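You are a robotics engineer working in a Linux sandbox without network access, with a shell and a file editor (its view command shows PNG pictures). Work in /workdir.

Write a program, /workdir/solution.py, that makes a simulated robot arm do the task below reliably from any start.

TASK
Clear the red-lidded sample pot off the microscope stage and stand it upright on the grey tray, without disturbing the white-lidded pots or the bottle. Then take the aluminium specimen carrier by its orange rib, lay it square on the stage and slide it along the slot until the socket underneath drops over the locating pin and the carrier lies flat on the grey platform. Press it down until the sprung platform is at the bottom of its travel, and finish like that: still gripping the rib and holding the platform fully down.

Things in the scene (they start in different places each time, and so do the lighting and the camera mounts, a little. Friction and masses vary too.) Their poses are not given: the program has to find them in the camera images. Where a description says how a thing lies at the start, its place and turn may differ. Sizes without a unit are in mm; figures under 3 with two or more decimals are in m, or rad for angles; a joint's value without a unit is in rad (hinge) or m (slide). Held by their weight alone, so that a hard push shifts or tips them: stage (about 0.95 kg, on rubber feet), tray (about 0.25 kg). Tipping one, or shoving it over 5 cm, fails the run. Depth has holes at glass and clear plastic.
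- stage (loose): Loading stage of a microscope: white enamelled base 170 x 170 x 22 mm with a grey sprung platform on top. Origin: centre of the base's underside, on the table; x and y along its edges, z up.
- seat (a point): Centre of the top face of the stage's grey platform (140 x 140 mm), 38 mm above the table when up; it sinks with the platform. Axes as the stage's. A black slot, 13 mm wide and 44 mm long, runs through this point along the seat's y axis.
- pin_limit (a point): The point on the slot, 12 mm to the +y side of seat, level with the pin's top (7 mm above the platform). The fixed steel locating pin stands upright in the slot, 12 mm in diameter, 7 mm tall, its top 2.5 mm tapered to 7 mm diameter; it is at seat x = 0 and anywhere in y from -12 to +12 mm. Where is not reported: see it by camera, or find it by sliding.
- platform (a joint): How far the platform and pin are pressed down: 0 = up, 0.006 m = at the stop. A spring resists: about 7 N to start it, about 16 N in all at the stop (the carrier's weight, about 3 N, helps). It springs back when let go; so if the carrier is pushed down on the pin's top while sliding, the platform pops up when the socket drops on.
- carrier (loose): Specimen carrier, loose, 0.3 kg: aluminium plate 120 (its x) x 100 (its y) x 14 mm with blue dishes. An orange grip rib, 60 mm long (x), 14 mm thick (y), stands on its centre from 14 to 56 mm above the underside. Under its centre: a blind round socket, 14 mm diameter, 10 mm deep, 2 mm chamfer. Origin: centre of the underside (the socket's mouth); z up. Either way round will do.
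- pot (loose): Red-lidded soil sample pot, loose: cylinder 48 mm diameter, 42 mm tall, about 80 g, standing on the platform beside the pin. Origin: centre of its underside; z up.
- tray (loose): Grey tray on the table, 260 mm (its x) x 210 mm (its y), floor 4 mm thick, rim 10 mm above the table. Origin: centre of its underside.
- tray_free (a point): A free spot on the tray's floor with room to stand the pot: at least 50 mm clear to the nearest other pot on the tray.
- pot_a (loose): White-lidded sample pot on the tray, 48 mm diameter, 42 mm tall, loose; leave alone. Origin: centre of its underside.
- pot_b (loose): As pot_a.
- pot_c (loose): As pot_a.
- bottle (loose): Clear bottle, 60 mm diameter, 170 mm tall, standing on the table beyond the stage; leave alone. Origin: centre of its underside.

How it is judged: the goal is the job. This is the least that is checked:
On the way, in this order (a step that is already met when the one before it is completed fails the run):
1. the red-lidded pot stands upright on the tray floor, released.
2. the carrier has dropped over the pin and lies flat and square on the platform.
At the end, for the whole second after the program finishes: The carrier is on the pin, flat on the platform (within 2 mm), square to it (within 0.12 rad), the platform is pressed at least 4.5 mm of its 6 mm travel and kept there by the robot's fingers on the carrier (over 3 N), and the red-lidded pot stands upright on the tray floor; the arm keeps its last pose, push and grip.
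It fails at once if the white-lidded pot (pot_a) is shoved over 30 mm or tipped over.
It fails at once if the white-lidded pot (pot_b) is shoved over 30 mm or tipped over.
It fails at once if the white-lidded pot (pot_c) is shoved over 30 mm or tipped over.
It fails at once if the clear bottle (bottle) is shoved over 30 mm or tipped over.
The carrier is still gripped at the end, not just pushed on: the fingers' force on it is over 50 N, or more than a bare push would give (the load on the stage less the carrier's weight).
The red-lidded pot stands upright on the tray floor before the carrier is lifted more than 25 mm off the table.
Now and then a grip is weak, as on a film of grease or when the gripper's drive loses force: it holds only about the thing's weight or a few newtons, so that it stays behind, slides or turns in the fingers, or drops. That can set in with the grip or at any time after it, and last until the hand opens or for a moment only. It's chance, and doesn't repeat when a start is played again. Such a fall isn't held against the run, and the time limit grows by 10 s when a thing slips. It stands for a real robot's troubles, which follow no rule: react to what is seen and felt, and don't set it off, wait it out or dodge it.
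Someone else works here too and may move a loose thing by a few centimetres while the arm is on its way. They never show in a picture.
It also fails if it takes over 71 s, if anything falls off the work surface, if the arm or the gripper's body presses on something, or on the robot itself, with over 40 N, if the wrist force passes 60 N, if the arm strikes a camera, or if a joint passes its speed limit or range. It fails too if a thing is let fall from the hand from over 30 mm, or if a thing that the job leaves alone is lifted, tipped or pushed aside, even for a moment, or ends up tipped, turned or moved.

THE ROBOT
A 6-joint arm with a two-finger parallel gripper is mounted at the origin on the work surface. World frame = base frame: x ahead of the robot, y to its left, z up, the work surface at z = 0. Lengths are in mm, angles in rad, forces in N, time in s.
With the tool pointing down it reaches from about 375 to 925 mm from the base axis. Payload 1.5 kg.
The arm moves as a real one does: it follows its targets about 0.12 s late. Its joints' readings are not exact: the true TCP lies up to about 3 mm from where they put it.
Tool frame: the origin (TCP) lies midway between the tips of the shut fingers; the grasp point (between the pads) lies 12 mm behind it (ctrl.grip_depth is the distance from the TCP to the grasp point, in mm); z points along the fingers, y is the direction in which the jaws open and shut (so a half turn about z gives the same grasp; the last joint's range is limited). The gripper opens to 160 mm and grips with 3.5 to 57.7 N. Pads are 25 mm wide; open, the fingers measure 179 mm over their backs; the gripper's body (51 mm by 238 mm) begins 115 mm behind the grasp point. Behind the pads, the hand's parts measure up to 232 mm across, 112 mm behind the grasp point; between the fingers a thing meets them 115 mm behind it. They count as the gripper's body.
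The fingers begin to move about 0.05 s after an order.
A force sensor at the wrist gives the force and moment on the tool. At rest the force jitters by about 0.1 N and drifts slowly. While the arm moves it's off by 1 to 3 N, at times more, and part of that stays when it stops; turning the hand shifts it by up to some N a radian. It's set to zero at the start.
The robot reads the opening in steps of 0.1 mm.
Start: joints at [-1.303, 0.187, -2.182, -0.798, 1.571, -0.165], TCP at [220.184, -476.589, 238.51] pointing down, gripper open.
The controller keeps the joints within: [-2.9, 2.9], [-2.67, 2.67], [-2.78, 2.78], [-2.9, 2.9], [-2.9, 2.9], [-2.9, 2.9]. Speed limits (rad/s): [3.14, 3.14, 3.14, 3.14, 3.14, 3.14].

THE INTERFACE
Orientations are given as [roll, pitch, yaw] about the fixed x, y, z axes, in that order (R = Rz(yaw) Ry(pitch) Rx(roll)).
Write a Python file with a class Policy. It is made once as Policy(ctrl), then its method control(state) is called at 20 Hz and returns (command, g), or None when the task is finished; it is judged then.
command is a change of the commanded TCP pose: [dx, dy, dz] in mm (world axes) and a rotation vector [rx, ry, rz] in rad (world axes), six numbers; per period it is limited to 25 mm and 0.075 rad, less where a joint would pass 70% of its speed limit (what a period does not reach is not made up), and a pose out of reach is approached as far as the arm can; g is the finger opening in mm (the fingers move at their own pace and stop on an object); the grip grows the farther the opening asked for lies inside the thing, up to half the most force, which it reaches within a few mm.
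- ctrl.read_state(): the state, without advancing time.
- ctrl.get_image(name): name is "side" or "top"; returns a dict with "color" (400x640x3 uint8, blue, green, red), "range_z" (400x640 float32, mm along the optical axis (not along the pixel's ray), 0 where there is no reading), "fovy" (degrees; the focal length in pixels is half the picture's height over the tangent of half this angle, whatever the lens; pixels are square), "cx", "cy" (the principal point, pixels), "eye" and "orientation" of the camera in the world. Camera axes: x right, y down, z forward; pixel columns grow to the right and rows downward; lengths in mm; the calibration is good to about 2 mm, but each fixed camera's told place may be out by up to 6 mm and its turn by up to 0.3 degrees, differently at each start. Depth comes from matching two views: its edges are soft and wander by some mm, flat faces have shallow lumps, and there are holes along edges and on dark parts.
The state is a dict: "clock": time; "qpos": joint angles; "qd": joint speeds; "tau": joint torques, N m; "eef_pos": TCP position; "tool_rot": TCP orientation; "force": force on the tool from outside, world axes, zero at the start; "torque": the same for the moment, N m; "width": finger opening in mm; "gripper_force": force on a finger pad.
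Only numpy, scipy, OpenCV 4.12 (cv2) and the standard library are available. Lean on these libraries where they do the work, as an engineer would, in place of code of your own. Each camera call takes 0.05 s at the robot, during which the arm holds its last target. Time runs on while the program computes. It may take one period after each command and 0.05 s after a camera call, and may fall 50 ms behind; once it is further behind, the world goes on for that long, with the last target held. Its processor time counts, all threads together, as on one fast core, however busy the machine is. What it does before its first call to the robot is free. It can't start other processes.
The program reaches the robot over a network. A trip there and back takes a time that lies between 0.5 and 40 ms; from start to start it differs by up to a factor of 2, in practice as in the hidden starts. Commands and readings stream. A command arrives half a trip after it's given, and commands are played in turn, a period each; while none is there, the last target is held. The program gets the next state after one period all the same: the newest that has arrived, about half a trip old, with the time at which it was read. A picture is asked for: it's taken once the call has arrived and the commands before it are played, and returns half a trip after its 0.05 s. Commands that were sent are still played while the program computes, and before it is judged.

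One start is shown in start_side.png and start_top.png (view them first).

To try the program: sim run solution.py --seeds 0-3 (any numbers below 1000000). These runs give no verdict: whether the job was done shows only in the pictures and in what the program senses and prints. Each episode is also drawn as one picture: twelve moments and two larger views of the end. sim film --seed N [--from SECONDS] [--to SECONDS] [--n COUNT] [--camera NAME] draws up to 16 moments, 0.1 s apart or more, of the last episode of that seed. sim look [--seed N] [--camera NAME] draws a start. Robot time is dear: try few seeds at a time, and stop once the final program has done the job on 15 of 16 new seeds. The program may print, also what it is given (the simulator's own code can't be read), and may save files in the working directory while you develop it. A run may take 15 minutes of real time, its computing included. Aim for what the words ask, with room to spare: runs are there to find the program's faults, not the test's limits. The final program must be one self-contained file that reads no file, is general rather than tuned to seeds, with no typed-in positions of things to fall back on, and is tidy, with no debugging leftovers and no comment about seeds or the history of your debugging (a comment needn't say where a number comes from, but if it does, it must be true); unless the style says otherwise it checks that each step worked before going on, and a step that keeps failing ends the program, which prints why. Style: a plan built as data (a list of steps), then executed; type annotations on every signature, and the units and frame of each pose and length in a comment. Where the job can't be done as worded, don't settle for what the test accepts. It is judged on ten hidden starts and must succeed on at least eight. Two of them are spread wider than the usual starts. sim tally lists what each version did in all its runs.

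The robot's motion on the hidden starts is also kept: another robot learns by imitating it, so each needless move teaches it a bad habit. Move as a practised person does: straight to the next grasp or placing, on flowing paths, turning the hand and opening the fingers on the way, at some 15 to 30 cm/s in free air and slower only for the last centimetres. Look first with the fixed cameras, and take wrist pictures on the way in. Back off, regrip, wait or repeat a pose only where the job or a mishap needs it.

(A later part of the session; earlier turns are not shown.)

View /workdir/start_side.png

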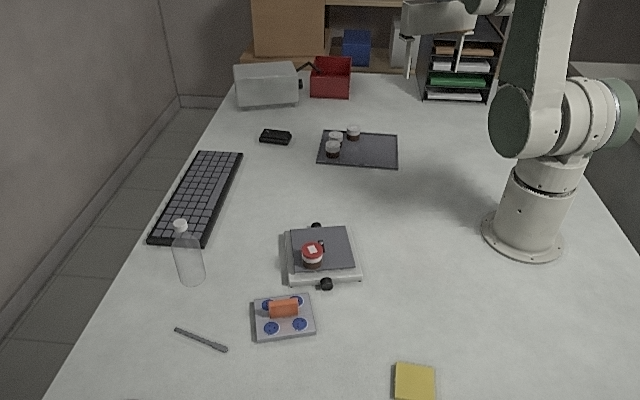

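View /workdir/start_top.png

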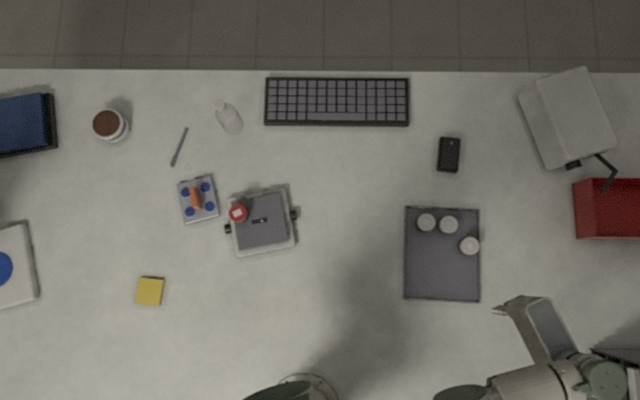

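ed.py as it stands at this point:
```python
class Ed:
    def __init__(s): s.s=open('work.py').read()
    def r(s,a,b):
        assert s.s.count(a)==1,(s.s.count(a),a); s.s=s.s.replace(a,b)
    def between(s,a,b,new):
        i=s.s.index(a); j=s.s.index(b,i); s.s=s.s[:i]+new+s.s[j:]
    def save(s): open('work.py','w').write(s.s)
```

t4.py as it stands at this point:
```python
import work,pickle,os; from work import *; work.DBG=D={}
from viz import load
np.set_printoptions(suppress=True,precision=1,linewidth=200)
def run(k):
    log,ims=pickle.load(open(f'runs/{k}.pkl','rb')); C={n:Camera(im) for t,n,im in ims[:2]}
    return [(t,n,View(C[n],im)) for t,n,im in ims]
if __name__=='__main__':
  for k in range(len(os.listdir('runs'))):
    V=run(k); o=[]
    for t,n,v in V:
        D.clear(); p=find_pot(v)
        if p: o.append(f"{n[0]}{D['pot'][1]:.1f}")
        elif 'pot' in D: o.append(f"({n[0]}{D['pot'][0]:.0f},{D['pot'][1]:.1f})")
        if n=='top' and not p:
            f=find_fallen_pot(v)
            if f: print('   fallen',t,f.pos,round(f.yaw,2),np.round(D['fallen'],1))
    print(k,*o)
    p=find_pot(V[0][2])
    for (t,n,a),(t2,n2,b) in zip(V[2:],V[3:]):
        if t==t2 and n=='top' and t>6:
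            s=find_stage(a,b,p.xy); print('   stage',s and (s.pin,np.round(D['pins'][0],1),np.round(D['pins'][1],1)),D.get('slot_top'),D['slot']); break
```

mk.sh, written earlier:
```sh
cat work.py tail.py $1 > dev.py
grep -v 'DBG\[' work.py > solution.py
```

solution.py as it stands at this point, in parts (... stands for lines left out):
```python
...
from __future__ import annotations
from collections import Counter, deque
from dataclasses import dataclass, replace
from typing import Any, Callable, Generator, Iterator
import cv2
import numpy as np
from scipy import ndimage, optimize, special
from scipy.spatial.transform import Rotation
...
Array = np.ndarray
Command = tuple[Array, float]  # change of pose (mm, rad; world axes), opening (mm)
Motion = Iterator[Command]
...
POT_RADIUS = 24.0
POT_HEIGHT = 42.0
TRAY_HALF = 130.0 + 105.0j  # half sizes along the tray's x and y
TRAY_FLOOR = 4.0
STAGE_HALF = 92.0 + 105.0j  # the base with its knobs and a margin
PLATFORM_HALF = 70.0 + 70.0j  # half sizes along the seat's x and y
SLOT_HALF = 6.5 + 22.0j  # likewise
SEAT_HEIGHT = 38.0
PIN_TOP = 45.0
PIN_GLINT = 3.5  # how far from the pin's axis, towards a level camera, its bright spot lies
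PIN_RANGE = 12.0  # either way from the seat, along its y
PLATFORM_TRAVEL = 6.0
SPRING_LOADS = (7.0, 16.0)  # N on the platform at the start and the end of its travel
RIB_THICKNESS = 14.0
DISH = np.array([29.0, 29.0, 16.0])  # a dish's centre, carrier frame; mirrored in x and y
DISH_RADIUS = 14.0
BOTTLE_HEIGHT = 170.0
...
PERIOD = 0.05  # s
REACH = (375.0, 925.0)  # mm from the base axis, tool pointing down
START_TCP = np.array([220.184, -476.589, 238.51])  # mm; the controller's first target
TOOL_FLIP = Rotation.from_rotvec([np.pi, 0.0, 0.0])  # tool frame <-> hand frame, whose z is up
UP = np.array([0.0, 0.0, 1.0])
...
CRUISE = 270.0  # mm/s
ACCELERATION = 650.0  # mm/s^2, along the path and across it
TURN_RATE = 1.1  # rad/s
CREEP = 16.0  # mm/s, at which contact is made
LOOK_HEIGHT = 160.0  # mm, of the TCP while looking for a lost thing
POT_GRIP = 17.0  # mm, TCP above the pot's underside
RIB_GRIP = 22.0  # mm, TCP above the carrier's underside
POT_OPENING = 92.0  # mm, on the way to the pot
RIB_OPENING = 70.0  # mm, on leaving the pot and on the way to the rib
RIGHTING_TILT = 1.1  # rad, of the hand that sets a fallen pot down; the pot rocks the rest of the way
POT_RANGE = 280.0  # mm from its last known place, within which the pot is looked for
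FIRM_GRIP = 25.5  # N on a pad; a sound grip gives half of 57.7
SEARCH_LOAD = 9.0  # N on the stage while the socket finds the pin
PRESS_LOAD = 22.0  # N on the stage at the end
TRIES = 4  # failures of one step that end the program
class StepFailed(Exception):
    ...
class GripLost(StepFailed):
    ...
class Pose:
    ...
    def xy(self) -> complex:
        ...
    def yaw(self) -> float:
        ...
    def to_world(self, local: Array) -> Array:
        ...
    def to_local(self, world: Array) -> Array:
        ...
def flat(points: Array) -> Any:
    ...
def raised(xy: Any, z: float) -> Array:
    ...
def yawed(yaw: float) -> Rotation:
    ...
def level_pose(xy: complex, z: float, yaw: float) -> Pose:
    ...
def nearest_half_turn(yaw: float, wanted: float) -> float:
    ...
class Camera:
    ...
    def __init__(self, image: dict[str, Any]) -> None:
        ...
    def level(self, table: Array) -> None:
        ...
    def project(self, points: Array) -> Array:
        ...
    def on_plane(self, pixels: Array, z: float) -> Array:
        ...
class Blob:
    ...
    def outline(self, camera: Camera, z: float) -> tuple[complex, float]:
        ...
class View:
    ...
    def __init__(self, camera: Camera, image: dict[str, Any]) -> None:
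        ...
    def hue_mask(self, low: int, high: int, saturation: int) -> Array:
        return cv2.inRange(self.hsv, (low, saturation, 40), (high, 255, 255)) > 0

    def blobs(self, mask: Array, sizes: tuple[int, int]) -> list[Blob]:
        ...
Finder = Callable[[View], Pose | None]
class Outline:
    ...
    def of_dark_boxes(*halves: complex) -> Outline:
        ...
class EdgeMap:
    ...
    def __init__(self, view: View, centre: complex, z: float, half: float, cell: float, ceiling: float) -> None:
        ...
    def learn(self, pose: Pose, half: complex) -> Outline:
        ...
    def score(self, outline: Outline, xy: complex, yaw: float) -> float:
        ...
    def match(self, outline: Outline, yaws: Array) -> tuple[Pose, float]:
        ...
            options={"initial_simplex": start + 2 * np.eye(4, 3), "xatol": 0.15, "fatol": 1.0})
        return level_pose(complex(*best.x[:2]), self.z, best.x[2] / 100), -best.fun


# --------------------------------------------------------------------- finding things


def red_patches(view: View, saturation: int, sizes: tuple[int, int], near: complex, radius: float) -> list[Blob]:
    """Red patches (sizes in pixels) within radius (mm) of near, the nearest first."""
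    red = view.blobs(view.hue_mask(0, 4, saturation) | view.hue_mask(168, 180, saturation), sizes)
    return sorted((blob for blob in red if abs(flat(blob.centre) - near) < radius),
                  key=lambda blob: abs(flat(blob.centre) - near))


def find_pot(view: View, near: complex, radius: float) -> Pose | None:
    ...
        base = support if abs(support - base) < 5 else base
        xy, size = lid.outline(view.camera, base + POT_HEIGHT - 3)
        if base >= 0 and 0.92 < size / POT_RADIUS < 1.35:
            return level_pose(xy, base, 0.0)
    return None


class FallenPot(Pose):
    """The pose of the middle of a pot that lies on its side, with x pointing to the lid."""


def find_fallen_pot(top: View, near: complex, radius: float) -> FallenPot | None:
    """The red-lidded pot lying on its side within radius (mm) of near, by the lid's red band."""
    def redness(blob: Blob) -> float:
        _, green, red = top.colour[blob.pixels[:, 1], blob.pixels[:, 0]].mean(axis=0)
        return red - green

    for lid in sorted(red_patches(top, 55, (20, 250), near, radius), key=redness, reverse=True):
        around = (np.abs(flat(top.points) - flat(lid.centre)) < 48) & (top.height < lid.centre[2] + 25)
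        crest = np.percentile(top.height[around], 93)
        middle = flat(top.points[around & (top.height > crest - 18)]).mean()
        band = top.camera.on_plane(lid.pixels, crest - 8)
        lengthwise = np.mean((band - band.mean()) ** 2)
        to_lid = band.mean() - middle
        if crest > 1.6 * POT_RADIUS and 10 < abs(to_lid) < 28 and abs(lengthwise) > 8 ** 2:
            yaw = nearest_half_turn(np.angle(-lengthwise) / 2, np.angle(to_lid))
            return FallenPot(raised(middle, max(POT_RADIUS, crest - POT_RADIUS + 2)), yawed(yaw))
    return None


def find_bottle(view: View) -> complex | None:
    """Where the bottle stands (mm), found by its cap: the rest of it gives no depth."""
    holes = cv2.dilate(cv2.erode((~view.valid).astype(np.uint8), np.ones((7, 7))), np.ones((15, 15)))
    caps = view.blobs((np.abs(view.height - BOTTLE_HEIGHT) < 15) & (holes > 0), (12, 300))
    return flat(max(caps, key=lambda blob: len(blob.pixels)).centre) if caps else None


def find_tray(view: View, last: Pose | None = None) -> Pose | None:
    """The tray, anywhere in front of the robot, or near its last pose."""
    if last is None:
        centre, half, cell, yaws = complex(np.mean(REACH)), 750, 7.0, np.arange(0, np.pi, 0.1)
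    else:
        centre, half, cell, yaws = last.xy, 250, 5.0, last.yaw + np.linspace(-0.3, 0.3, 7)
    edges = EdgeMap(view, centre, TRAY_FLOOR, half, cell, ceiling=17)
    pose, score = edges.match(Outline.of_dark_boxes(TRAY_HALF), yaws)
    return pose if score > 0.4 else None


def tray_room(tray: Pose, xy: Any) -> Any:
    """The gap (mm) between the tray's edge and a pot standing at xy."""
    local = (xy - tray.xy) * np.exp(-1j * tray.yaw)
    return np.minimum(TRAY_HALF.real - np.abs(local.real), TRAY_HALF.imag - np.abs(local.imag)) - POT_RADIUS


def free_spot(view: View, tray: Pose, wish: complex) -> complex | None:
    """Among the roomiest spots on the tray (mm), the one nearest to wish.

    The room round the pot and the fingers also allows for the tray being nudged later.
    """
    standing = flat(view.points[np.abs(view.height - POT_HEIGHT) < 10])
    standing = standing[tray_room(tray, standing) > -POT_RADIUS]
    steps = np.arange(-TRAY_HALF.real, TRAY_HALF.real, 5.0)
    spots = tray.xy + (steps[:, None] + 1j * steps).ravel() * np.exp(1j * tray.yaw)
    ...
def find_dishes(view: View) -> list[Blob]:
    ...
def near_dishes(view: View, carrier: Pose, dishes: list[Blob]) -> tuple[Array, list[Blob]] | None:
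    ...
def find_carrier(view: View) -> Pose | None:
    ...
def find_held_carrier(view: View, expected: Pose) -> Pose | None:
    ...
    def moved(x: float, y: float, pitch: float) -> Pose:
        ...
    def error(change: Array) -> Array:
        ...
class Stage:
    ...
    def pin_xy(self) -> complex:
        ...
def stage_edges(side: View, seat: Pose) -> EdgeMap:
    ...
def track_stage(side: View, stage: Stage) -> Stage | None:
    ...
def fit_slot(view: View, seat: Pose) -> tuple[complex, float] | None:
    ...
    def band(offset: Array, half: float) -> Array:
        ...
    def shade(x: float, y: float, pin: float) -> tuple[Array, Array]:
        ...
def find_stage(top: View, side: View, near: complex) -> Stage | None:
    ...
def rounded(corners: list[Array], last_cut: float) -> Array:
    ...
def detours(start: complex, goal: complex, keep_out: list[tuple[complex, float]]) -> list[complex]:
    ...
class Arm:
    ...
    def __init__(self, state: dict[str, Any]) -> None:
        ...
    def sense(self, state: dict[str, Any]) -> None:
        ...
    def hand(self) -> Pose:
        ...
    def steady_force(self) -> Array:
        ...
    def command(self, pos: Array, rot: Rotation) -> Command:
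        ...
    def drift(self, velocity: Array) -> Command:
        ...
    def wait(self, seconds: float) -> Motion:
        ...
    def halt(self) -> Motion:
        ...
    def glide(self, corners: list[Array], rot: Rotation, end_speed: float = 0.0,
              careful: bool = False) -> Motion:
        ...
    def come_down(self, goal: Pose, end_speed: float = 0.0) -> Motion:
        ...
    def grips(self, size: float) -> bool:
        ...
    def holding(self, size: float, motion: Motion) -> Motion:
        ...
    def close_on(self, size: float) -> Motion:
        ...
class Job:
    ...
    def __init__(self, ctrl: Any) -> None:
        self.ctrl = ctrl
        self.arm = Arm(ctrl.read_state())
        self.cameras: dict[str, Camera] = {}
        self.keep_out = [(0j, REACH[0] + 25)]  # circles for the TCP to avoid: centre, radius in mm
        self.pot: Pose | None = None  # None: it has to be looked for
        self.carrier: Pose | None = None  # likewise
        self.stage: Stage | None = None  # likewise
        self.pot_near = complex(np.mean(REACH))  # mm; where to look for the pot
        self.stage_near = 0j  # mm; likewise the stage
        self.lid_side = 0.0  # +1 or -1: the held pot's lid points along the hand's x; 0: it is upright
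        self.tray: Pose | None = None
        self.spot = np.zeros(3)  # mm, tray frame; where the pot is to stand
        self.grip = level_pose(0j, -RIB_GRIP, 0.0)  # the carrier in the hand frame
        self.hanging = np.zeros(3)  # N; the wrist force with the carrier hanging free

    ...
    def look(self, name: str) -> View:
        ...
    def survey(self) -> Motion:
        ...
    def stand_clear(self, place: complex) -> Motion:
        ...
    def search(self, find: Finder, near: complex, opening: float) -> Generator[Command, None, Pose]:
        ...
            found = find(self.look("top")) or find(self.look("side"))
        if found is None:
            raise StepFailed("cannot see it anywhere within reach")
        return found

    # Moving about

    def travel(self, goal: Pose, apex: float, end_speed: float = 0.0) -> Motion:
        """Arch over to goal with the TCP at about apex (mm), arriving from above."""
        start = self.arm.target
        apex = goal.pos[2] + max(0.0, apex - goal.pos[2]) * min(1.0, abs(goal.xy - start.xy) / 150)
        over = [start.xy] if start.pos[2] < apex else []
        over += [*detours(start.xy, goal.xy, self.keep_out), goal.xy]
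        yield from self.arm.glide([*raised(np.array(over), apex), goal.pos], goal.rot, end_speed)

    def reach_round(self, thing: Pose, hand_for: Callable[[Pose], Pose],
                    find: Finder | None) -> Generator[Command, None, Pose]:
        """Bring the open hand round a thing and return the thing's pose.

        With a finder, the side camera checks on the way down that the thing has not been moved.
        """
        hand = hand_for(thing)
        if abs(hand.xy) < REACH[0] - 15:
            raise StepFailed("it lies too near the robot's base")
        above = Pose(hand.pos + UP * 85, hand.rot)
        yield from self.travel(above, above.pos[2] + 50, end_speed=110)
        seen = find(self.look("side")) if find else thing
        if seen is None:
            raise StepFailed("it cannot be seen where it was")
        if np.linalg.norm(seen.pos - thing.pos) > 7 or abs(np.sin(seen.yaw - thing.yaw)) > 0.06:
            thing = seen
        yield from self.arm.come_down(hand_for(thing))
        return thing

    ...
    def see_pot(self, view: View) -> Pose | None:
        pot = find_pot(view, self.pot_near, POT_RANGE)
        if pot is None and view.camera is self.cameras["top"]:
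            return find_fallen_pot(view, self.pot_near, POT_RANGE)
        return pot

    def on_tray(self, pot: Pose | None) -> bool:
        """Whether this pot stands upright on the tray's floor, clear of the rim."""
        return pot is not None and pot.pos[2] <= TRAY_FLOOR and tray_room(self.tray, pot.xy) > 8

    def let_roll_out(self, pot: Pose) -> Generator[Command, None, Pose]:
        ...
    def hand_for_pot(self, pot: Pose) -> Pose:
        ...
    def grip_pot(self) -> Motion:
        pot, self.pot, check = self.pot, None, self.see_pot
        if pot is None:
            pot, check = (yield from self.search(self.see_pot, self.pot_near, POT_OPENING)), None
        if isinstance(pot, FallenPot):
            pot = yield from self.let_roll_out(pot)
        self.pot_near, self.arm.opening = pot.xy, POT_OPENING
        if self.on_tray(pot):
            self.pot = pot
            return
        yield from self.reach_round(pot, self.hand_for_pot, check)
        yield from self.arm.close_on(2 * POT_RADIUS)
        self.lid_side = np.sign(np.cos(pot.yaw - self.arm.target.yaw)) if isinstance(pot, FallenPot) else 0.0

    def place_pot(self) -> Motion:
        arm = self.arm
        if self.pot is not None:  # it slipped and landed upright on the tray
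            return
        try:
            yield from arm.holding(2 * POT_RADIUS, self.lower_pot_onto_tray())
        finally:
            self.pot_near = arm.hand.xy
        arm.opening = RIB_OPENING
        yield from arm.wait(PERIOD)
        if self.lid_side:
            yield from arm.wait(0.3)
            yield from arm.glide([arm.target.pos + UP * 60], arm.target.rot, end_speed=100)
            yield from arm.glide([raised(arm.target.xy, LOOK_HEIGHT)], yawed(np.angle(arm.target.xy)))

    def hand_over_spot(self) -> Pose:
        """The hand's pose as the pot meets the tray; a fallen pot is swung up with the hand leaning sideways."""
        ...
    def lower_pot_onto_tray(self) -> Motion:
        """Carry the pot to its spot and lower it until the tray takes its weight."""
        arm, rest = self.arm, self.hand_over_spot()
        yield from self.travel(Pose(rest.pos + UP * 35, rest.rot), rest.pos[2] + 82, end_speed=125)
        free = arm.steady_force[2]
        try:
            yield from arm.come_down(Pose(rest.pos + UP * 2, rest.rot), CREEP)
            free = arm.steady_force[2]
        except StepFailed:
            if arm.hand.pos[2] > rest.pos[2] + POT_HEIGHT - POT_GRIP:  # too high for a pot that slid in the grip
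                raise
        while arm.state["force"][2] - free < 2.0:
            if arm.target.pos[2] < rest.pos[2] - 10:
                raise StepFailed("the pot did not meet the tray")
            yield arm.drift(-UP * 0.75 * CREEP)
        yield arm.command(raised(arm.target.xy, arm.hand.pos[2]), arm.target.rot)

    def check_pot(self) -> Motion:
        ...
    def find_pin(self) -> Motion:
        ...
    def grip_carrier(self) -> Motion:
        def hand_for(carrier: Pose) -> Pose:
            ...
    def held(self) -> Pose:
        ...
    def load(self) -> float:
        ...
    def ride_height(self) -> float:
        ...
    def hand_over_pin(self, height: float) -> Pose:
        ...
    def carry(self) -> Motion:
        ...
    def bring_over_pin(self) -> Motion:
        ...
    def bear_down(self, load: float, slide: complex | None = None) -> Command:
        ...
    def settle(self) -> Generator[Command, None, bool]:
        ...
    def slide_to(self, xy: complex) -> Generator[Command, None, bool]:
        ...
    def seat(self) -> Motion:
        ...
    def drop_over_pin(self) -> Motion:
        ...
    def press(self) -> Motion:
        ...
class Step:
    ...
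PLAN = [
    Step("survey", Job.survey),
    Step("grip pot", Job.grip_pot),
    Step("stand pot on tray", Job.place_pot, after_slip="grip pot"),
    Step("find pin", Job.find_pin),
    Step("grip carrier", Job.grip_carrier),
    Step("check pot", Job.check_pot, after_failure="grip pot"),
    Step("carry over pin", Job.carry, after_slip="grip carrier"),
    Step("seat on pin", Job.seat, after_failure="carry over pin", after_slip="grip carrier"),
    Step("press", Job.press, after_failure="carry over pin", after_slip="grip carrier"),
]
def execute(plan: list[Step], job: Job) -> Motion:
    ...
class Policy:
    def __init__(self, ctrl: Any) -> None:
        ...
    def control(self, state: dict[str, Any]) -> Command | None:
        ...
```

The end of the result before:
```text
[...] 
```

```bash
cd /workdir; python3 - <<'E'
from ed import Ed
e=Ed()
e.between("    def travel(","    def reach_round",'''    def travel(self, goal: Pose, apex: float, end_speed: float = 0.0) -> Motion:
        """Arch over to goal, lifting clear first and arriving from above, from a TCP height of apex (mm)."""
        start = self.arm.target
        far = min(1.0, abs(goal.xy - start.xy) / 150)
        apex = goal.pos[2] + far * max(0.0, apex - goal.pos[2])
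        corners = [raised(start.xy, max(apex, start.pos[2] + far * 48))] if start.pos[2] < apex + 10 else []
        corners += [raised(xy, apex) for xy in (*detours(start.xy, goal.xy, self.keep_out), goal.xy)]
        yield from self.arm.glide([*corners, goal.pos], goal.rot, end_speed)

''')
e.r("Pose(rest.pos + UP * 35, rest.rot), rest.pos[2] + 82, end_speed=125)","Pose(rest.pos + UP * 25, rest.rot), rest.pos[2] + 64, end_speed=95)")
e.save()
E
sed -i 's/\[25,70,130,260\]\[int(abs(st\[.eef_pos.\]\[0\]))%4\]/100/' hook_drop.py; sh mk.sh hook_drop.py; sim run dev.py --seeds 7-8
```

```text
seed 7: ran (28.19 s, 0.11 s of it while the program computed)
  peaks (forces smoothed over 0.04 s; joint_speed as a share of its limit): {'wrist_N': 21.59, 'joint_speed': 0.37}
  printed:
      0.00 survey: pot=(82.68 26.39) radii=(15.18 15.15) tray=0.88 room=51.00 
      4.33 grip pot: pot=(81.51 26.26) pick=[0.04 0.15 0.  ] 
      INJECT drop 100 5.2833
      5.68 FAIL stand pot on tray:  
    5.7 s, 'stand pot on tray' failed: the fingers closed to 39.9 mm
      12.03 grip pot: pot=(37.17 10.34) fallen=(44.65 426.23-137.06j -17.82-9.62j 10.53) pick=[0. 0. 0.] 
      18.32 stand pot on tray: touch=-2.09 
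      18.32 find pin: stage=(0.73 P[583.15 -45.12  38.  ]1.438) slot=[ -0.9  -1.3   8.4  98.5  59.9 157.4   8.4] pins=((589.40-44.03j 7.49) (588.34-45.22j 8.38) P[583.15 -45.12  38.  ]1.438) 
      22.50 grip carrier: radii=(14.76 14.62) pick=[-1.46  0.43  0.  ] 
      22.50 check pot: tray=0.89 pot=(46.61 26.93) potroom=47.80 
      25.07 carry over pin: track=(0.48 0.00+0.02j 0.00) radii=(14.29 14.47) rise=1.35 change=[-2.39 -0.68  0.02] grip=[ -2.    -1.   -22.37] 
      25.82 seat on pin:  ride=-0.1
      26.89 press: radii=(14.38 14.98) rise=1.71 change=[-0.08 -0.45 -0.  ] end=((31.80 1.01-0.46j) 23.67 31.80) 
    Done: the carrier is on the pin, held down with 24 N.
      saved 12
seed 8: ran (12.3 s, 0.1 s of it while the program computed)
  peaks (forces smoothed over 0.04 s; joint_speed as a share of its limit): {'wrist_N': 2.46, 'joint_speed': 0.21}
  printed:
      0.00 survey: pot=(81.89 26.04) radii=(13.68 14.52) tray=0.85 room=48.54 
      4.58 grip pot: pot=(82.83 25.74) pick=[ 0.15 -0.06  0.  ] 
      INJECT drop 100 5.525
      5.92 FAIL stand pot on tray:  
    5.9 s, 'stand pot on tray' failed: the fingers closed to 39.9 mm
      8.99 FAIL grip pot:  
    9.0 s, 'grip pot' failed: cannot see it anywhere within reach
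      9.62 FAIL grip pot:  
    9.6 s, 'grip pot' failed: cannot see it anywhere within reach
      10.25 FAIL grip pot:  
    10.2 s, 'grip pot' failed: cannot see it anywhere within reach
      10.88 FAIL grip pot:  
    10.9 s, 'grip pot' failed: cannot see it anywhere within reach
    Giving up: 'grip pot' failed 4 times.
      saved 11
seed 7 drawn, picture: /workdir/pics/film_24_7.png
seed 8 drawn, picture: /workdir/pics/film_24_8.png
2 run
```

View /workdir/pics/film_24_8.png

```bash
cd /workdir; sim film --seed 7 --from 11 --to 19 --n 12
```

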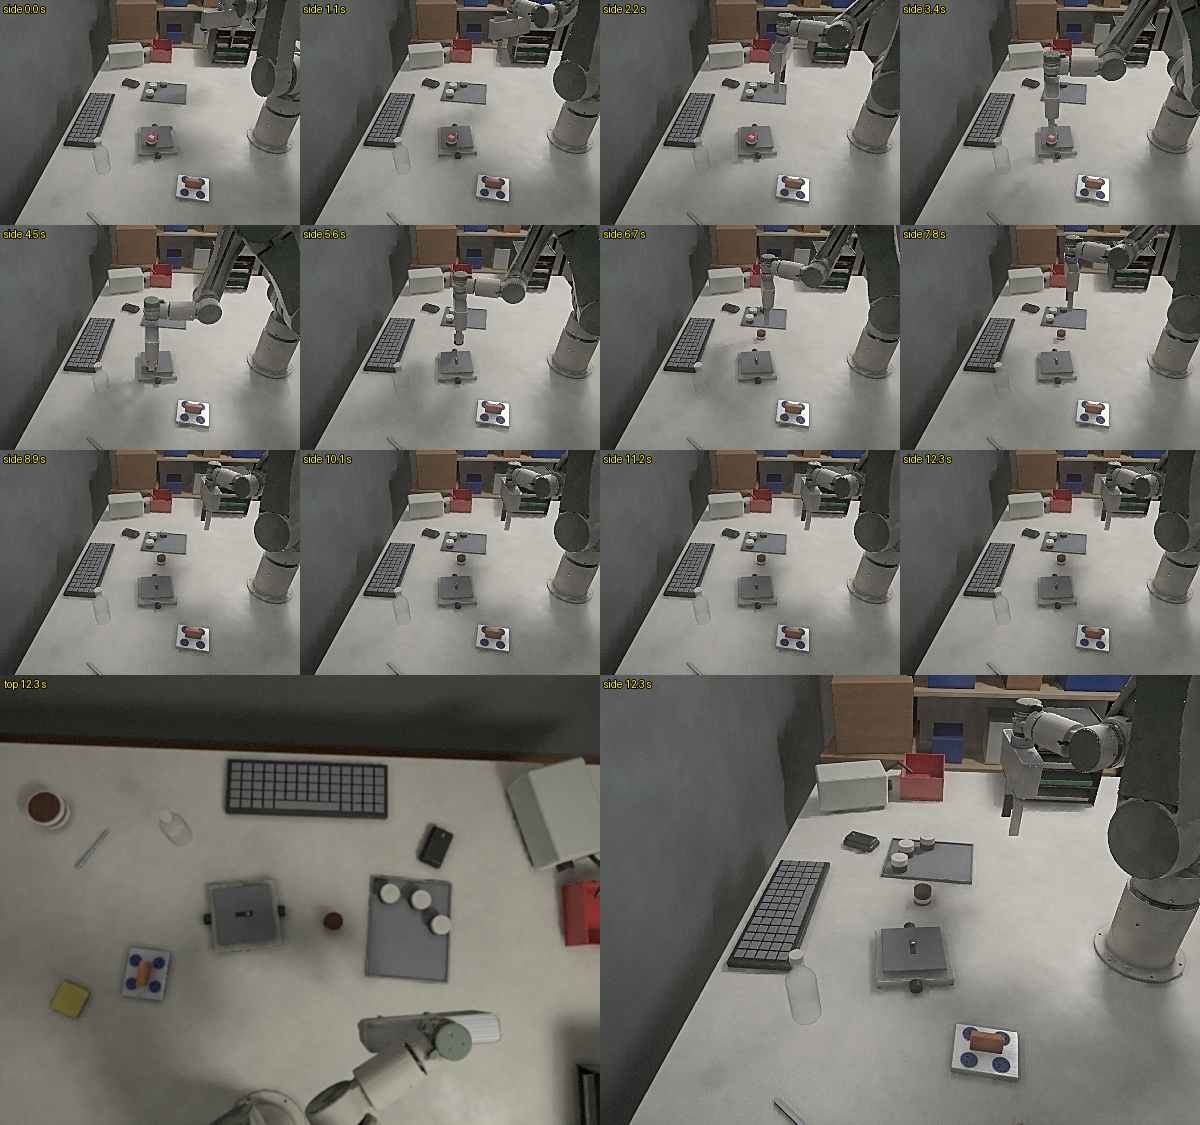

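```text
picture: /workdir/pics/part_0_7.png
```

```bash
cd /workdir; python3 - <<'E'
from ed import Ed
e=Ed()
e.between("def red_patches(","def find_fallen_pot",'''class FallenPot(Pose):
    """The pose of the middle of a pot that lies on its side, with x pointing to the lid."""


class UpturnedPot(Pose):
    """The pose of the lowest face of a pot that stands on its lid."""


def nearest_first(blobs: list[Blob], near: complex, radius: float) -> list[Blob]:
    """The patches within radius (mm) of near."""
    return sorted((blob for blob in blobs if abs(flat(blob.centre) - near) < radius),
                  key=lambda blob: abs(flat(blob.centre) - near))


def red_mask(view: View, saturation: int) -> Array:
    return view.hue_mask(0, 4, saturation) | view.hue_mask(168, 180, saturation)


def standing_pot(view: View, faces: list[Blob]) -> Pose | None:
    """The pose of a pot under the first of these patches that has the size and height of its top face."""
    for face in faces:
        xy, _ = face.outline(view.camera, face.centre[2])
        col, row = np.round(view.camera.project(raised(xy, face.centre[2]))).astype(int)
        middle = np.s_[row - 2:row + 3, col - 3:col + 4]
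        heights = view.height[middle][view.valid[middle]]
        if len(heights) < 10:
            continue
        base = float(np.median(heights)) - POT_HEIGHT
        support = min((0.0, TRAY_FLOOR, SEAT_HEIGHT), key=lambda z: abs(z - base))
        base = support if abs(support - base) < 5 else base
        xy, size = face.outline(view.camera, base + POT_HEIGHT - 3)
        DBG['pot']=np.median(heights),size
        if base >= 0 and 0.92 < size / POT_RADIUS < 1.35:
            return level_pose(xy, base, 0.0)
    return None


def find_pot(view: View, near: complex, radius: float) -> Pose | None:
    """The red-lidded pot within radius (mm) of near, if it stands upright with its whole lid in sight."""
    return standing_pot(view, nearest_first(view.blobs(red_mask(view, 65), (40, 700)), near, radius))


def find_upturned_pot(top: View, near: complex, radius: float) -> UpturnedPot | None:
    """The pot standing on its lid within radius (mm) of near: a disc of dark brown soil."""
    brown = top.hue_mask(0, 16, 65) & (top.grey < 0.55 * np.median(top.grey))
    pot = standing_pot(top, nearest_first(top.blobs(brown, (130, 500)), near, radius))
    return pot and UpturnedPot(pot.pos, pot.rot)


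''')
e.r("for lid in sorted(red_patches(top, 55, (20, 250), near, radius), key=redness, reverse=True):","bands = nearest_first(top.blobs(red_mask(top, 55), (20, 250)), near, radius)\n    for lid in sorted(bands, key=redness, reverse=True):")
e.r("cv2.inRange(self.hsv, (low, saturation, 40)","cv2.inRange(self.hsv, (low, saturation, 25)")
e.r('''        pot = find_pot(view, self.pot_near, POT_RANGE)
        if pot is None and view.camera is self.cameras["top"]:
            return find_fallen_pot(view, self.pot_near, POT_RANGE)
        return pot
''','''        """The pot, upright or, as far as the top camera can tell, after a fall."""
        where = view, self.pot_near, POT_RANGE
        if view.camera is self.cameras["top"]:
            return find_pot(*where) or find_fallen_pot(*where) or find_upturned_pot(*where)
        return find_pot(*where)
''')
e.r("return pot is not None and pot.pos[2] <= TRAY_FLOOR","return type(pot) is Pose and pot.pos[2] <= TRAY_FLOOR")
e.r("        self.lid_side = np.sign(np.cos(pot.yaw - self.arm.target.yaw)) if isinstance(pot, FallenPot) else 0.0\n","""        self.upturned = isinstance(pot, UpturnedPot)
        self.swing = np.sign(np.cos(pot.yaw - self.arm.target.yaw)) if type(pot) is not Pose else 0.0
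""")
e.r("        self.lid_side = 0.0  # +1 or -1: the held pot's lid points along the hand's x; 0: it is upright\n","""        self.swing = 0.0  # +1 or -1: swing that end of the hand's x axis up to set the pot down; 0: don't
        self.upturned = False  # the held pot was standing on its lid, and one swing only lays it on its side
""")
e.s=e.s.replace("self.lid_side","self.swing")
e.r("""yawed(np.angle(arm.target.xy)))
""","""yawed(np.angle(arm.target.xy)))
        if self.upturned:
            raise GripLost("the pot was upside down and now lies on its side")
""")
e.save()
E
cat > t7.py <<'E'
from t4 import *
for k in range(len(os.listdir('runs'))):
    for t,n,v in run(k):
        if n=='top':
            D.clear(); f=find_upturned_pot(v,500+100j,450)
            if f or k in(10,11):
                print(k,t,f and f.pos,D.get('pot'),find_pot(v,500,400),find_fallen_pot(v,500,400))
                if f: u,w=v.camera.project(f.pos+[0,0,42]).round().astype(int); print('   ',v.hsv[w,u-2:u+2].ravel(),np.median(v.grey))
E
python3 t7.py
```

View /workdir/pics/part_0_7.png

```text
4 13.0917 [ 510.5 -299.2    4. ] (np.float32(47.057373), np.float64(25.543898598404446)) Pose(pos=array([ 511.3, -296.9,    4. ]), rot=Rotation.from_matrix(array([[1., 0., 0.],
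                            [0., 1., 0.],
                            [0., 0., 1.]]))) None
    [  5  24 130   6  20 129   2  27 130   3  48 122] 110.0
10 0.0 None None Pose(pos=array([523.2, 121.5,  38. ]), rot=Rotation.from_matrix(array([[1., 0., 0.],
                            [0., 1., 0.],
                            [0., 0., 1.]]))) None
10 7.6583 None None None None
10 9.5667 None (np.float32(48.16284), np.float64(21.92814230307128)) None None
10 9.925 None (np.float32(48.172607), np.float64(22.009268787721275)) None None
10 10.1833 None (np.float32(47.17932), np.float64(21.90744389088492)) None None
10 10.5417 None (np.float32(47.287964), np.float64(21.714876706360652)) None None
10 10.8 None (np.float32(47.2135), np.float64(21.74227295963453)) None None
10 11.1583 None (np.float32(47.19812), np.float64(21.880480339125924)) None None
10 11.4083 None (np.float32(47.623657), np.float64(21.665220146101035)) None None
11 0.0 None None Pose(pos=array([548.7, 118.9,  38. ]), rot=Rotation.from_matrix(array([[1., 0., 0.],
                            [0., 1., 0.],
                            [0., 0., 1.]]))) None
11 7.075 None None None None
11 8.9917 [ 515.6 -154.4    0. ] (np.float32(42.713257), np.float64(22.125594417132934)) None None
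    [  9 122  44   6 106  48   8 113  45   9 122  44] 107.0
11 9.3583 [ 515.8 -154.5    0. ] (np.float32(43.182373), np.float64(22.126597470489255)) None None
    [  6 101  48   6 108  45   9 128  40   6 101  48] 107.0
11 9.625 None (np.float32(43.040527), np.float64(22.04425976453254)) None None
11 9.9833 [ 515.5 -154.4    0. ] (np.float32(42.016235), np.float64(22.307500628582744)) None None
    [  6 108  45   6 103  47   9 131  41   8 113  45] 107.0
11 10.25 [ 515.5 -154.6    0. ] (np.float32(43.632446), np.float64(22.20718514557267)) None None
    [  8 110  44   9 128  40   8 106  48   9 122  44] 107.0
11 10.6167 [ 515.7 -154.7    0. ] (np.float32(43.312744), np.float64(22.098794600634264)) None None
    [ 10 131  41  10 137  39   9 128  42   8 105  46] 107.0
11 10.8833 [ 515.6 -154.7    0. ] (np.float32(42.71631), np.float64(22.15296802026687)) None None
    [  8 111  46   8 109  47   8 108  45   6 110  44] 107.0
```

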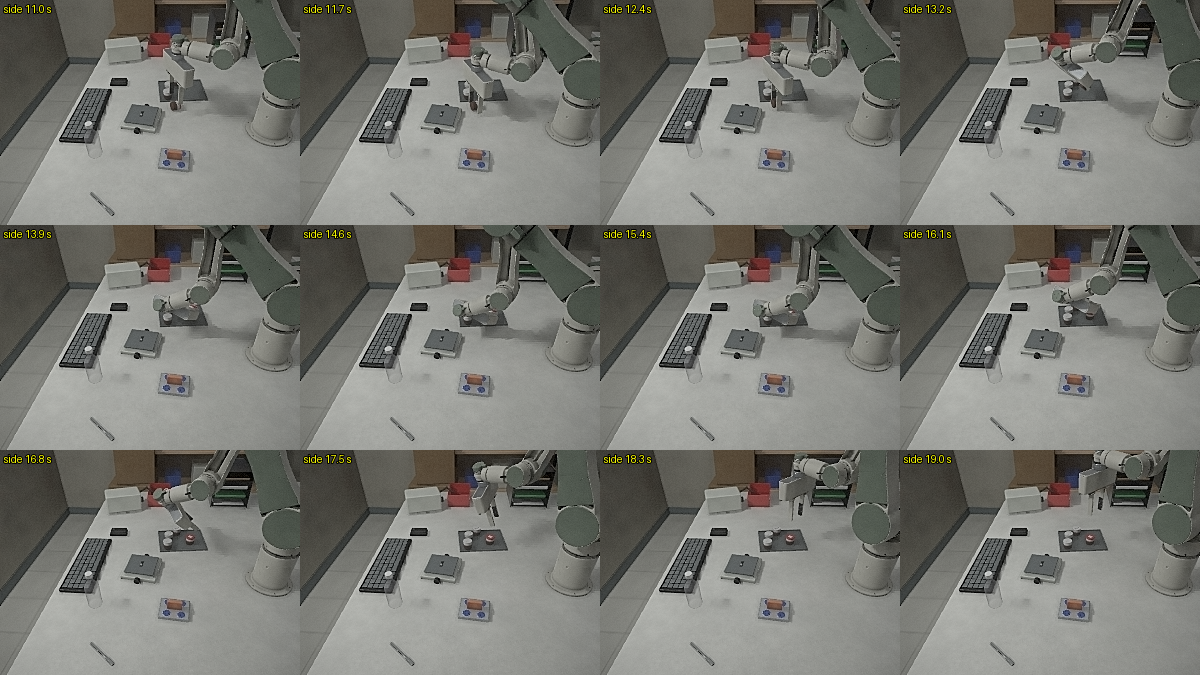

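```bash
cd /workdir; python3 - <<'E'
from ed import Ed
e=Ed()
e.r('''faces: list[Blob]) -> Pose | None:
    """The pose of a pot under the first of these patches that has the size and height of its top face."""''','''faces: list[Blob], smallest: float) -> Pose | None:
    """The pose of a pot under the first patch that can be its top face, of at least this radius (mm)."""''')
e.r("0.92 < size / POT_RADIUS < 1.35","smallest < size < 1.35 * POT_RADIUS")
e.r("    return standing_pot(view, nearest_first(view.blobs(red_mask(view, 65), (40, 700)), near, radius))","    lids = nearest_first(view.blobs(red_mask(view, 65), (40, 700)), near, radius)\n    return standing_pot(view, lids, 0.92 * POT_RADIUS)")
e.r("top.hue_mask(0, 16, 65)","top.hue_mask(4, 16, 65)")
e.r("(130, 500)), near, radius))","(130, 500)), near, radius), 0.83 * POT_RADIUS)")
e.save()
E
python3 t7.py | grep -c "\[ 5"
cat > hook_car.py <<'E'
_H={}
def HOOK(s,st,r):
    j=s.job
    if r is None: return r
    if 'p0' not in _H and j.arm.grips(14) and st['gripper_force']>20: _H['p0']=st['eef_pos'].copy()
    if 'p0' in _H and 't' not in _H:
        go = abs(flat(st['eef_pos'])-j.stage.pin_xy)<D if D else j.load>12 and st['eef_pos'][2]<60 and abs(flat(st['eef_pos'])-j.stage.pin_xy)<20
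        if go: _H['t']=st['clock']; print('  INJECT',D,T,st['clock'])
    if 't' in _H and st['clock']-_H['t']<T: return r[0],G
    return r
E
sh mk.sh hook_drop.py; sim run dev.py --seeds 8 > l1.txt
(cat hook_car.py; echo "D,T,G=70,0.22,17.")>h.py; sh mk.sh h.py; sim run dev.py --seeds 10 >l2.txt
(cat hook_car.py; echo "D,T,G=160,0.07,13.95")>h.py; sh mk.sh h.py; sim run dev.py --seeds 11 >l3.txt
(cat hook_car.py; echo "D,T,G=0,0.6,13.7")>h.py; sh mk.sh h.py; sim run dev.py --seeds 12 >l4.txt
cat l?.txt
```

```text
7
seed 8: ran (57.42 s, 0.16 s of it while the program computed)
  peaks (forces smoothed over 0.04 s; joint_speed as a share of its limit): {'wrist_N': 23.67, 'joint_speed': 0.44}; upsets: ['carrier was moved 16 mm at 32.0 s']
  printed:
      0.00 survey: pot=(81.89 26.04) radii=(13.68 14.52) tray=0.85 room=48.54 
      4.58 grip pot: pot=(82.06 26.06) pick=[-0.15 -0.6   0.  ] 
      INJECT drop 100 5.5333
      5.93 FAIL stand pot on tray:  
    5.9 s, 'stand pot on tray' failed: the fingers closed to 39.9 mm
      12.07 grip pot: pot=(44.53 21.88) pick=[0. 0. 0.] 
      19.17 FAIL stand pot on tray: touch=4.29 
    19.2 s, 'stand pot on tray' failed: the pot was upside down and now lies on its side
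      23.64 grip pot: fallen=(51.05 460.98-319.75j -7.13-16.15j 11.20) pick=[0. 0. 0.] 
      29.24 stand pot on tray: touch=7.01 
      29.24 find pin: stage=(0.71 P[528.68  67.21  38.  ]0.128) slot=[ 0.3 -1.7 -9.3 89.1 39.7 95.2  6.3] pins=((527.42+67.24j -10.21) (527.97+65.55j -9.33) P[528.68  67.21  38.  ]0.128) 
      34.01 grip carrier: radii=(14.19 12.11) pick=[10.89 18.55  0.  ] 
      34.01 check pot: tray=0.85 pot=(46.40 27.13) potroom=37.83 
      36.63 carry over pin: track=(0.42 -0.06-0.03j -0.00) radii=(14.45 11.88) grip=None 
      39.53 seat on pin: slide=6.93 ride=0.3
      40.53 FAIL press:  
    40.5 s, 'press' failed: the fingers are sliding down the rib
      43.34 grip carrier: radii=(13.53 11.86) pick=[0. 0. 0.] 
      43.34 check pot: tray=0.85 pot=(46.68 27.09) potroom=37.89 
      44.61 carry over pin: track=(0.42 -0.14-2.97j 0.00) radii=(14.18 11.43) grip=None 
      47.36 seat on pin: slide=7.74 ride=0.9
      48.38 FAIL press: radii=(13.49 10.54) end=(None 16.90 32.93) 
    48.4 s, 'press' failed: the grip bears only 16.9 N
      51.28 grip carrier: radii=(13.97 13.55) pick=[0. 0. 0.] 
      51.28 check pot: tray=0.85 pot=(47.50 27.20) potroom=38.23 
      52.61 carry over pin: track=(0.41 -0.34+0.06j -0.00) radii=(13.33 10.84) grip=None 
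      55.26 seat on pin: slide=7.86 ride=1.6
      56.07 press: radii=(13.32 10.73) end=(None 25.70 33.19) 
    Done: the carrier is on the pin, held down with 26 N.
      saved 13
seed 8 drawn, picture: /workdir/pics/film_25_8.png
1 run
seed 10: ran (33.47 s, 0.11 s of it while the program computed)
  peaks (forces smoothed over 0.04 s; joint_speed as a share of its limit): {'wrist_N': 21.47, 'joint_speed': 0.28}
  printed:
      0.00 survey: pot=(78.19 24.73) radii=(14.25 14.28) tray=0.83 room=47.15 
      3.17 FAIL grip pot: pot=(79.90 20.79) pick=None 
    3.2 s, 'grip pot' failed: it cannot be seen where it was
      9.23 grip pot: pot=(78.13 24.73) fallen=(80.83 533.61+102.68j -0.44+1.38j 12.63) pick=[0. 0. 0.] 
      12.43 stand pot on tray: touch=-0.01 
      12.43 find pin: stage=(0.69 P[533.83  60.02  38.  ]1.398) slot=[  1.1  -2.9  -1.7 125.4  38.2  68.7   5.6] pins=((532.59+62.91j -0.52) (533.17+59.89j -1.68) P[533.83  60.02  38.  ]1.398) 
      17.44 grip carrier: radii=(14.33 13.73) pick=[-0.27 -0.52  0.  ] 
      17.44 check pot: tray=0.84 pot=(46.89 24.98) potroom=47.25 
      INJECT 70 0.22 19.0917
      19.49 FAIL carry over pin:  
    19.5 s, 'carry over pin' failed: the fingers closed to 5.2 mm
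      22.60 grip carrier: radii=(12.34 10.28) pick=[0. 0. 0.] 
      22.60 check pot: tray=0.84 pot=(47.44 25.21) potroom=47.57 
      24.46 carry over pin: track=(0.43 -0.01-0.03j 0.00) radii=(13.02 12.45) rise=2.83 change=[ 4.87 -6.83 -0.01] grip=[  5.76  -5.87 -22.99] 
      25.41 seat on pin:  ride=-2.3
      26.41 FAIL press: radii=(12.47 11.54) rise=4.22 change=[-0.53  4.32 -0.02] end=((32.91 0.29+2.83j) 19.99 28.69) 
    26.4 s, 'press' failed: the carrier has slid in the grip
      29.22 grip carrier: radii=(12.11 10.07) pick=[0. 0. 0.] 
      29.22 check pot: tray=0.85 pot=(45.31 25.30) potroom=47.18 
      30.52 carry over pin: track=(0.43 -0.03+0.04j -0.00) radii=(12.55 11.73) rise=-0.50 change=[ 2.81 -2.38  0.  ] grip=[  3.23  -1.89 -22.27] 
      31.23 seat on pin:  ride=0.9
      32.17 press: radii=(12.56 11.15) end=(None 19.06 32.90) 
    Done: the carrier is on the pin, held down with 19 N.
      saved 14
seed 10 drawn, picture: /workdir/pics/film_26_10.png
1 run
seed 11: ran (18.89 s, 0.11 s of it while the program computed)
  peaks (forces smoothed over 0.04 s; joint_speed as a share of its limit): {'wrist_N': 18.76, 'joint_speed': 0.25}
  printed:
      0.00 survey: pot=(83.26 24.02) radii=(15.25 15.82) tray=0.86 room=51.00 
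      4.17 grip pot: pot=(81.83 24.38) pick=[-0.26 -0.04  0.  ] 
      7.32 stand pot on tray: touch=0.02 
      7.32 find pin: stage=(0.83 P[570.11 -83.2   38.  ]1.337) slot=[ -0.5  -2.    9.9  96.9  38.5 134.4   7.7] pins=((570.14-83.39j 9.77) (569.18-85.25j 9.86) P[570.11 -83.2   38.  ]1.337) 
      12.63 grip carrier: radii=(15.25 14.75) pick=[-1.72 -0.2   0.  ] 
      12.63 check pot: tray=0.88 pot=(44.39 26.65) potroom=55.32 
      INJECT 160 0.07 14.5833
      15.94 carry over pin: track=(0.40 0.03-0.04j 0.00) radii=(12.74 12.40) rise=-0.37 change=[ 0.87 -3.66 -0.01] grip=[  1.46  -3.35 -22.43] 
      16.69 seat on pin:  ride=0.0
      17.59 press: radii=(12.04 12.23) rise=-0.28 change=[-0.11 -0.06  0.  ] end=((32.05 1.17+0.57j) 18.84 32.06) 
    Done: the carrier is on the pin, held down with 19 N.
      saved 15
seed 11 drawn, picture: /workdir/pics/film_27_11.png
1 run
seed 12: ran (52.48 s, 0.17 s of it while the program computed)
  peaks (forces smoothed over 0.04 s; joint_speed as a share of its limit): {'wrist_N': 20.64, 'joint_speed': 0.45}
  printed:
      0.00 survey: pot=(81.32 26.65) radii=(13.42 13.62) tray=0.75 room=51.00 
      2.85 FAIL grip pot: pick=None 
    2.9 s, 'grip pot' failed: it cannot be seen where it was
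      8.64 grip pot: pot=(82.18 26.46) fallen=(65.57 456.79+28.66j 7.52+8.38j 4.38) pick=[0. 0. 0.] 
      11.49 stand pot on tray: touch=-0.38 
      11.49 find pin: stage=(0.74 P[478.88   1.49  38.  ]1.408) slot=[ -7.3  -1.   -0.2 106.   28.2  15.   26. ] pins=((467.16-4.82j 12.31) (466.91-12.21j -0.17) P[478.88   1.49  38.  ]1.408) 
      16.48 grip carrier: radii=(15.07 14.82) pick=[ 0.04 -0.04  0.  ] 
      16.48 check pot: tray=0.79 pot=(45.88 26.51) potroom=49.93 
      16.98 FAIL carry over pin:  
    17.0 s, 'carry over pin' failed: the fingers closed to 9.3 mm
      20.19 grip carrier: radii=(14.98 14.92) pick=[0. 0. 0.] 
      20.19 check pot: tray=0.82 pot=(46.59 26.52) potroom=49.91 
      23.71 carry over pin: track=(0.49 -0.00+0.04j -0.00) radii=(11.66 13.07) rise=-1.79 change=[ 3.06 -3.37  0.01] grip=[ -2.68  -3.56 -22.21] 
      31.06 FAIL seat on pin: slide=7.92 ride=8.1
    31.1 s, 'seat on pin' failed: the socket did not find the pin
      36.33 carry over pin: stage=(0.70 P[478.58   2.75  38.  ]1.399) slot=[  3.1  -3.6   5.7 165.9  82.2  88.7  18.8] pins=((480.63+0.68j 7.42) (483.06-3.38j 5.73) P[478.58   2.75  38.  ]1.399) track=(0.52 -0.02-0.06j -0.00) grip=None 
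      43.33 seat on pin: slide=7.43 ride=0.9
      INJECT 0 0.6 43.5833
      44.15 FAIL press: end=(None 22.87 32.72) 
    44.1 s, 'press' failed: the grip has weakened
      47.06 grip carrier: pick=[0. 0. 0.] 
      47.06 check pot: tray=0.79 pot=(45.71 26.71) potroom=49.66 
      48.48 carry over pin: track=(0.50 -0.04+2.92j 0.00) grip=None 
      50.18 seat on pin: slide=5.90 ride=-0.4
      51.09 press: end=(None 23.89 31.02) 
    Done: the carrier is on the pin, held down with 24 N.
      saved 16
seed 12 drawn, picture: /workdir/pics/film_28_12.png
1 run
```

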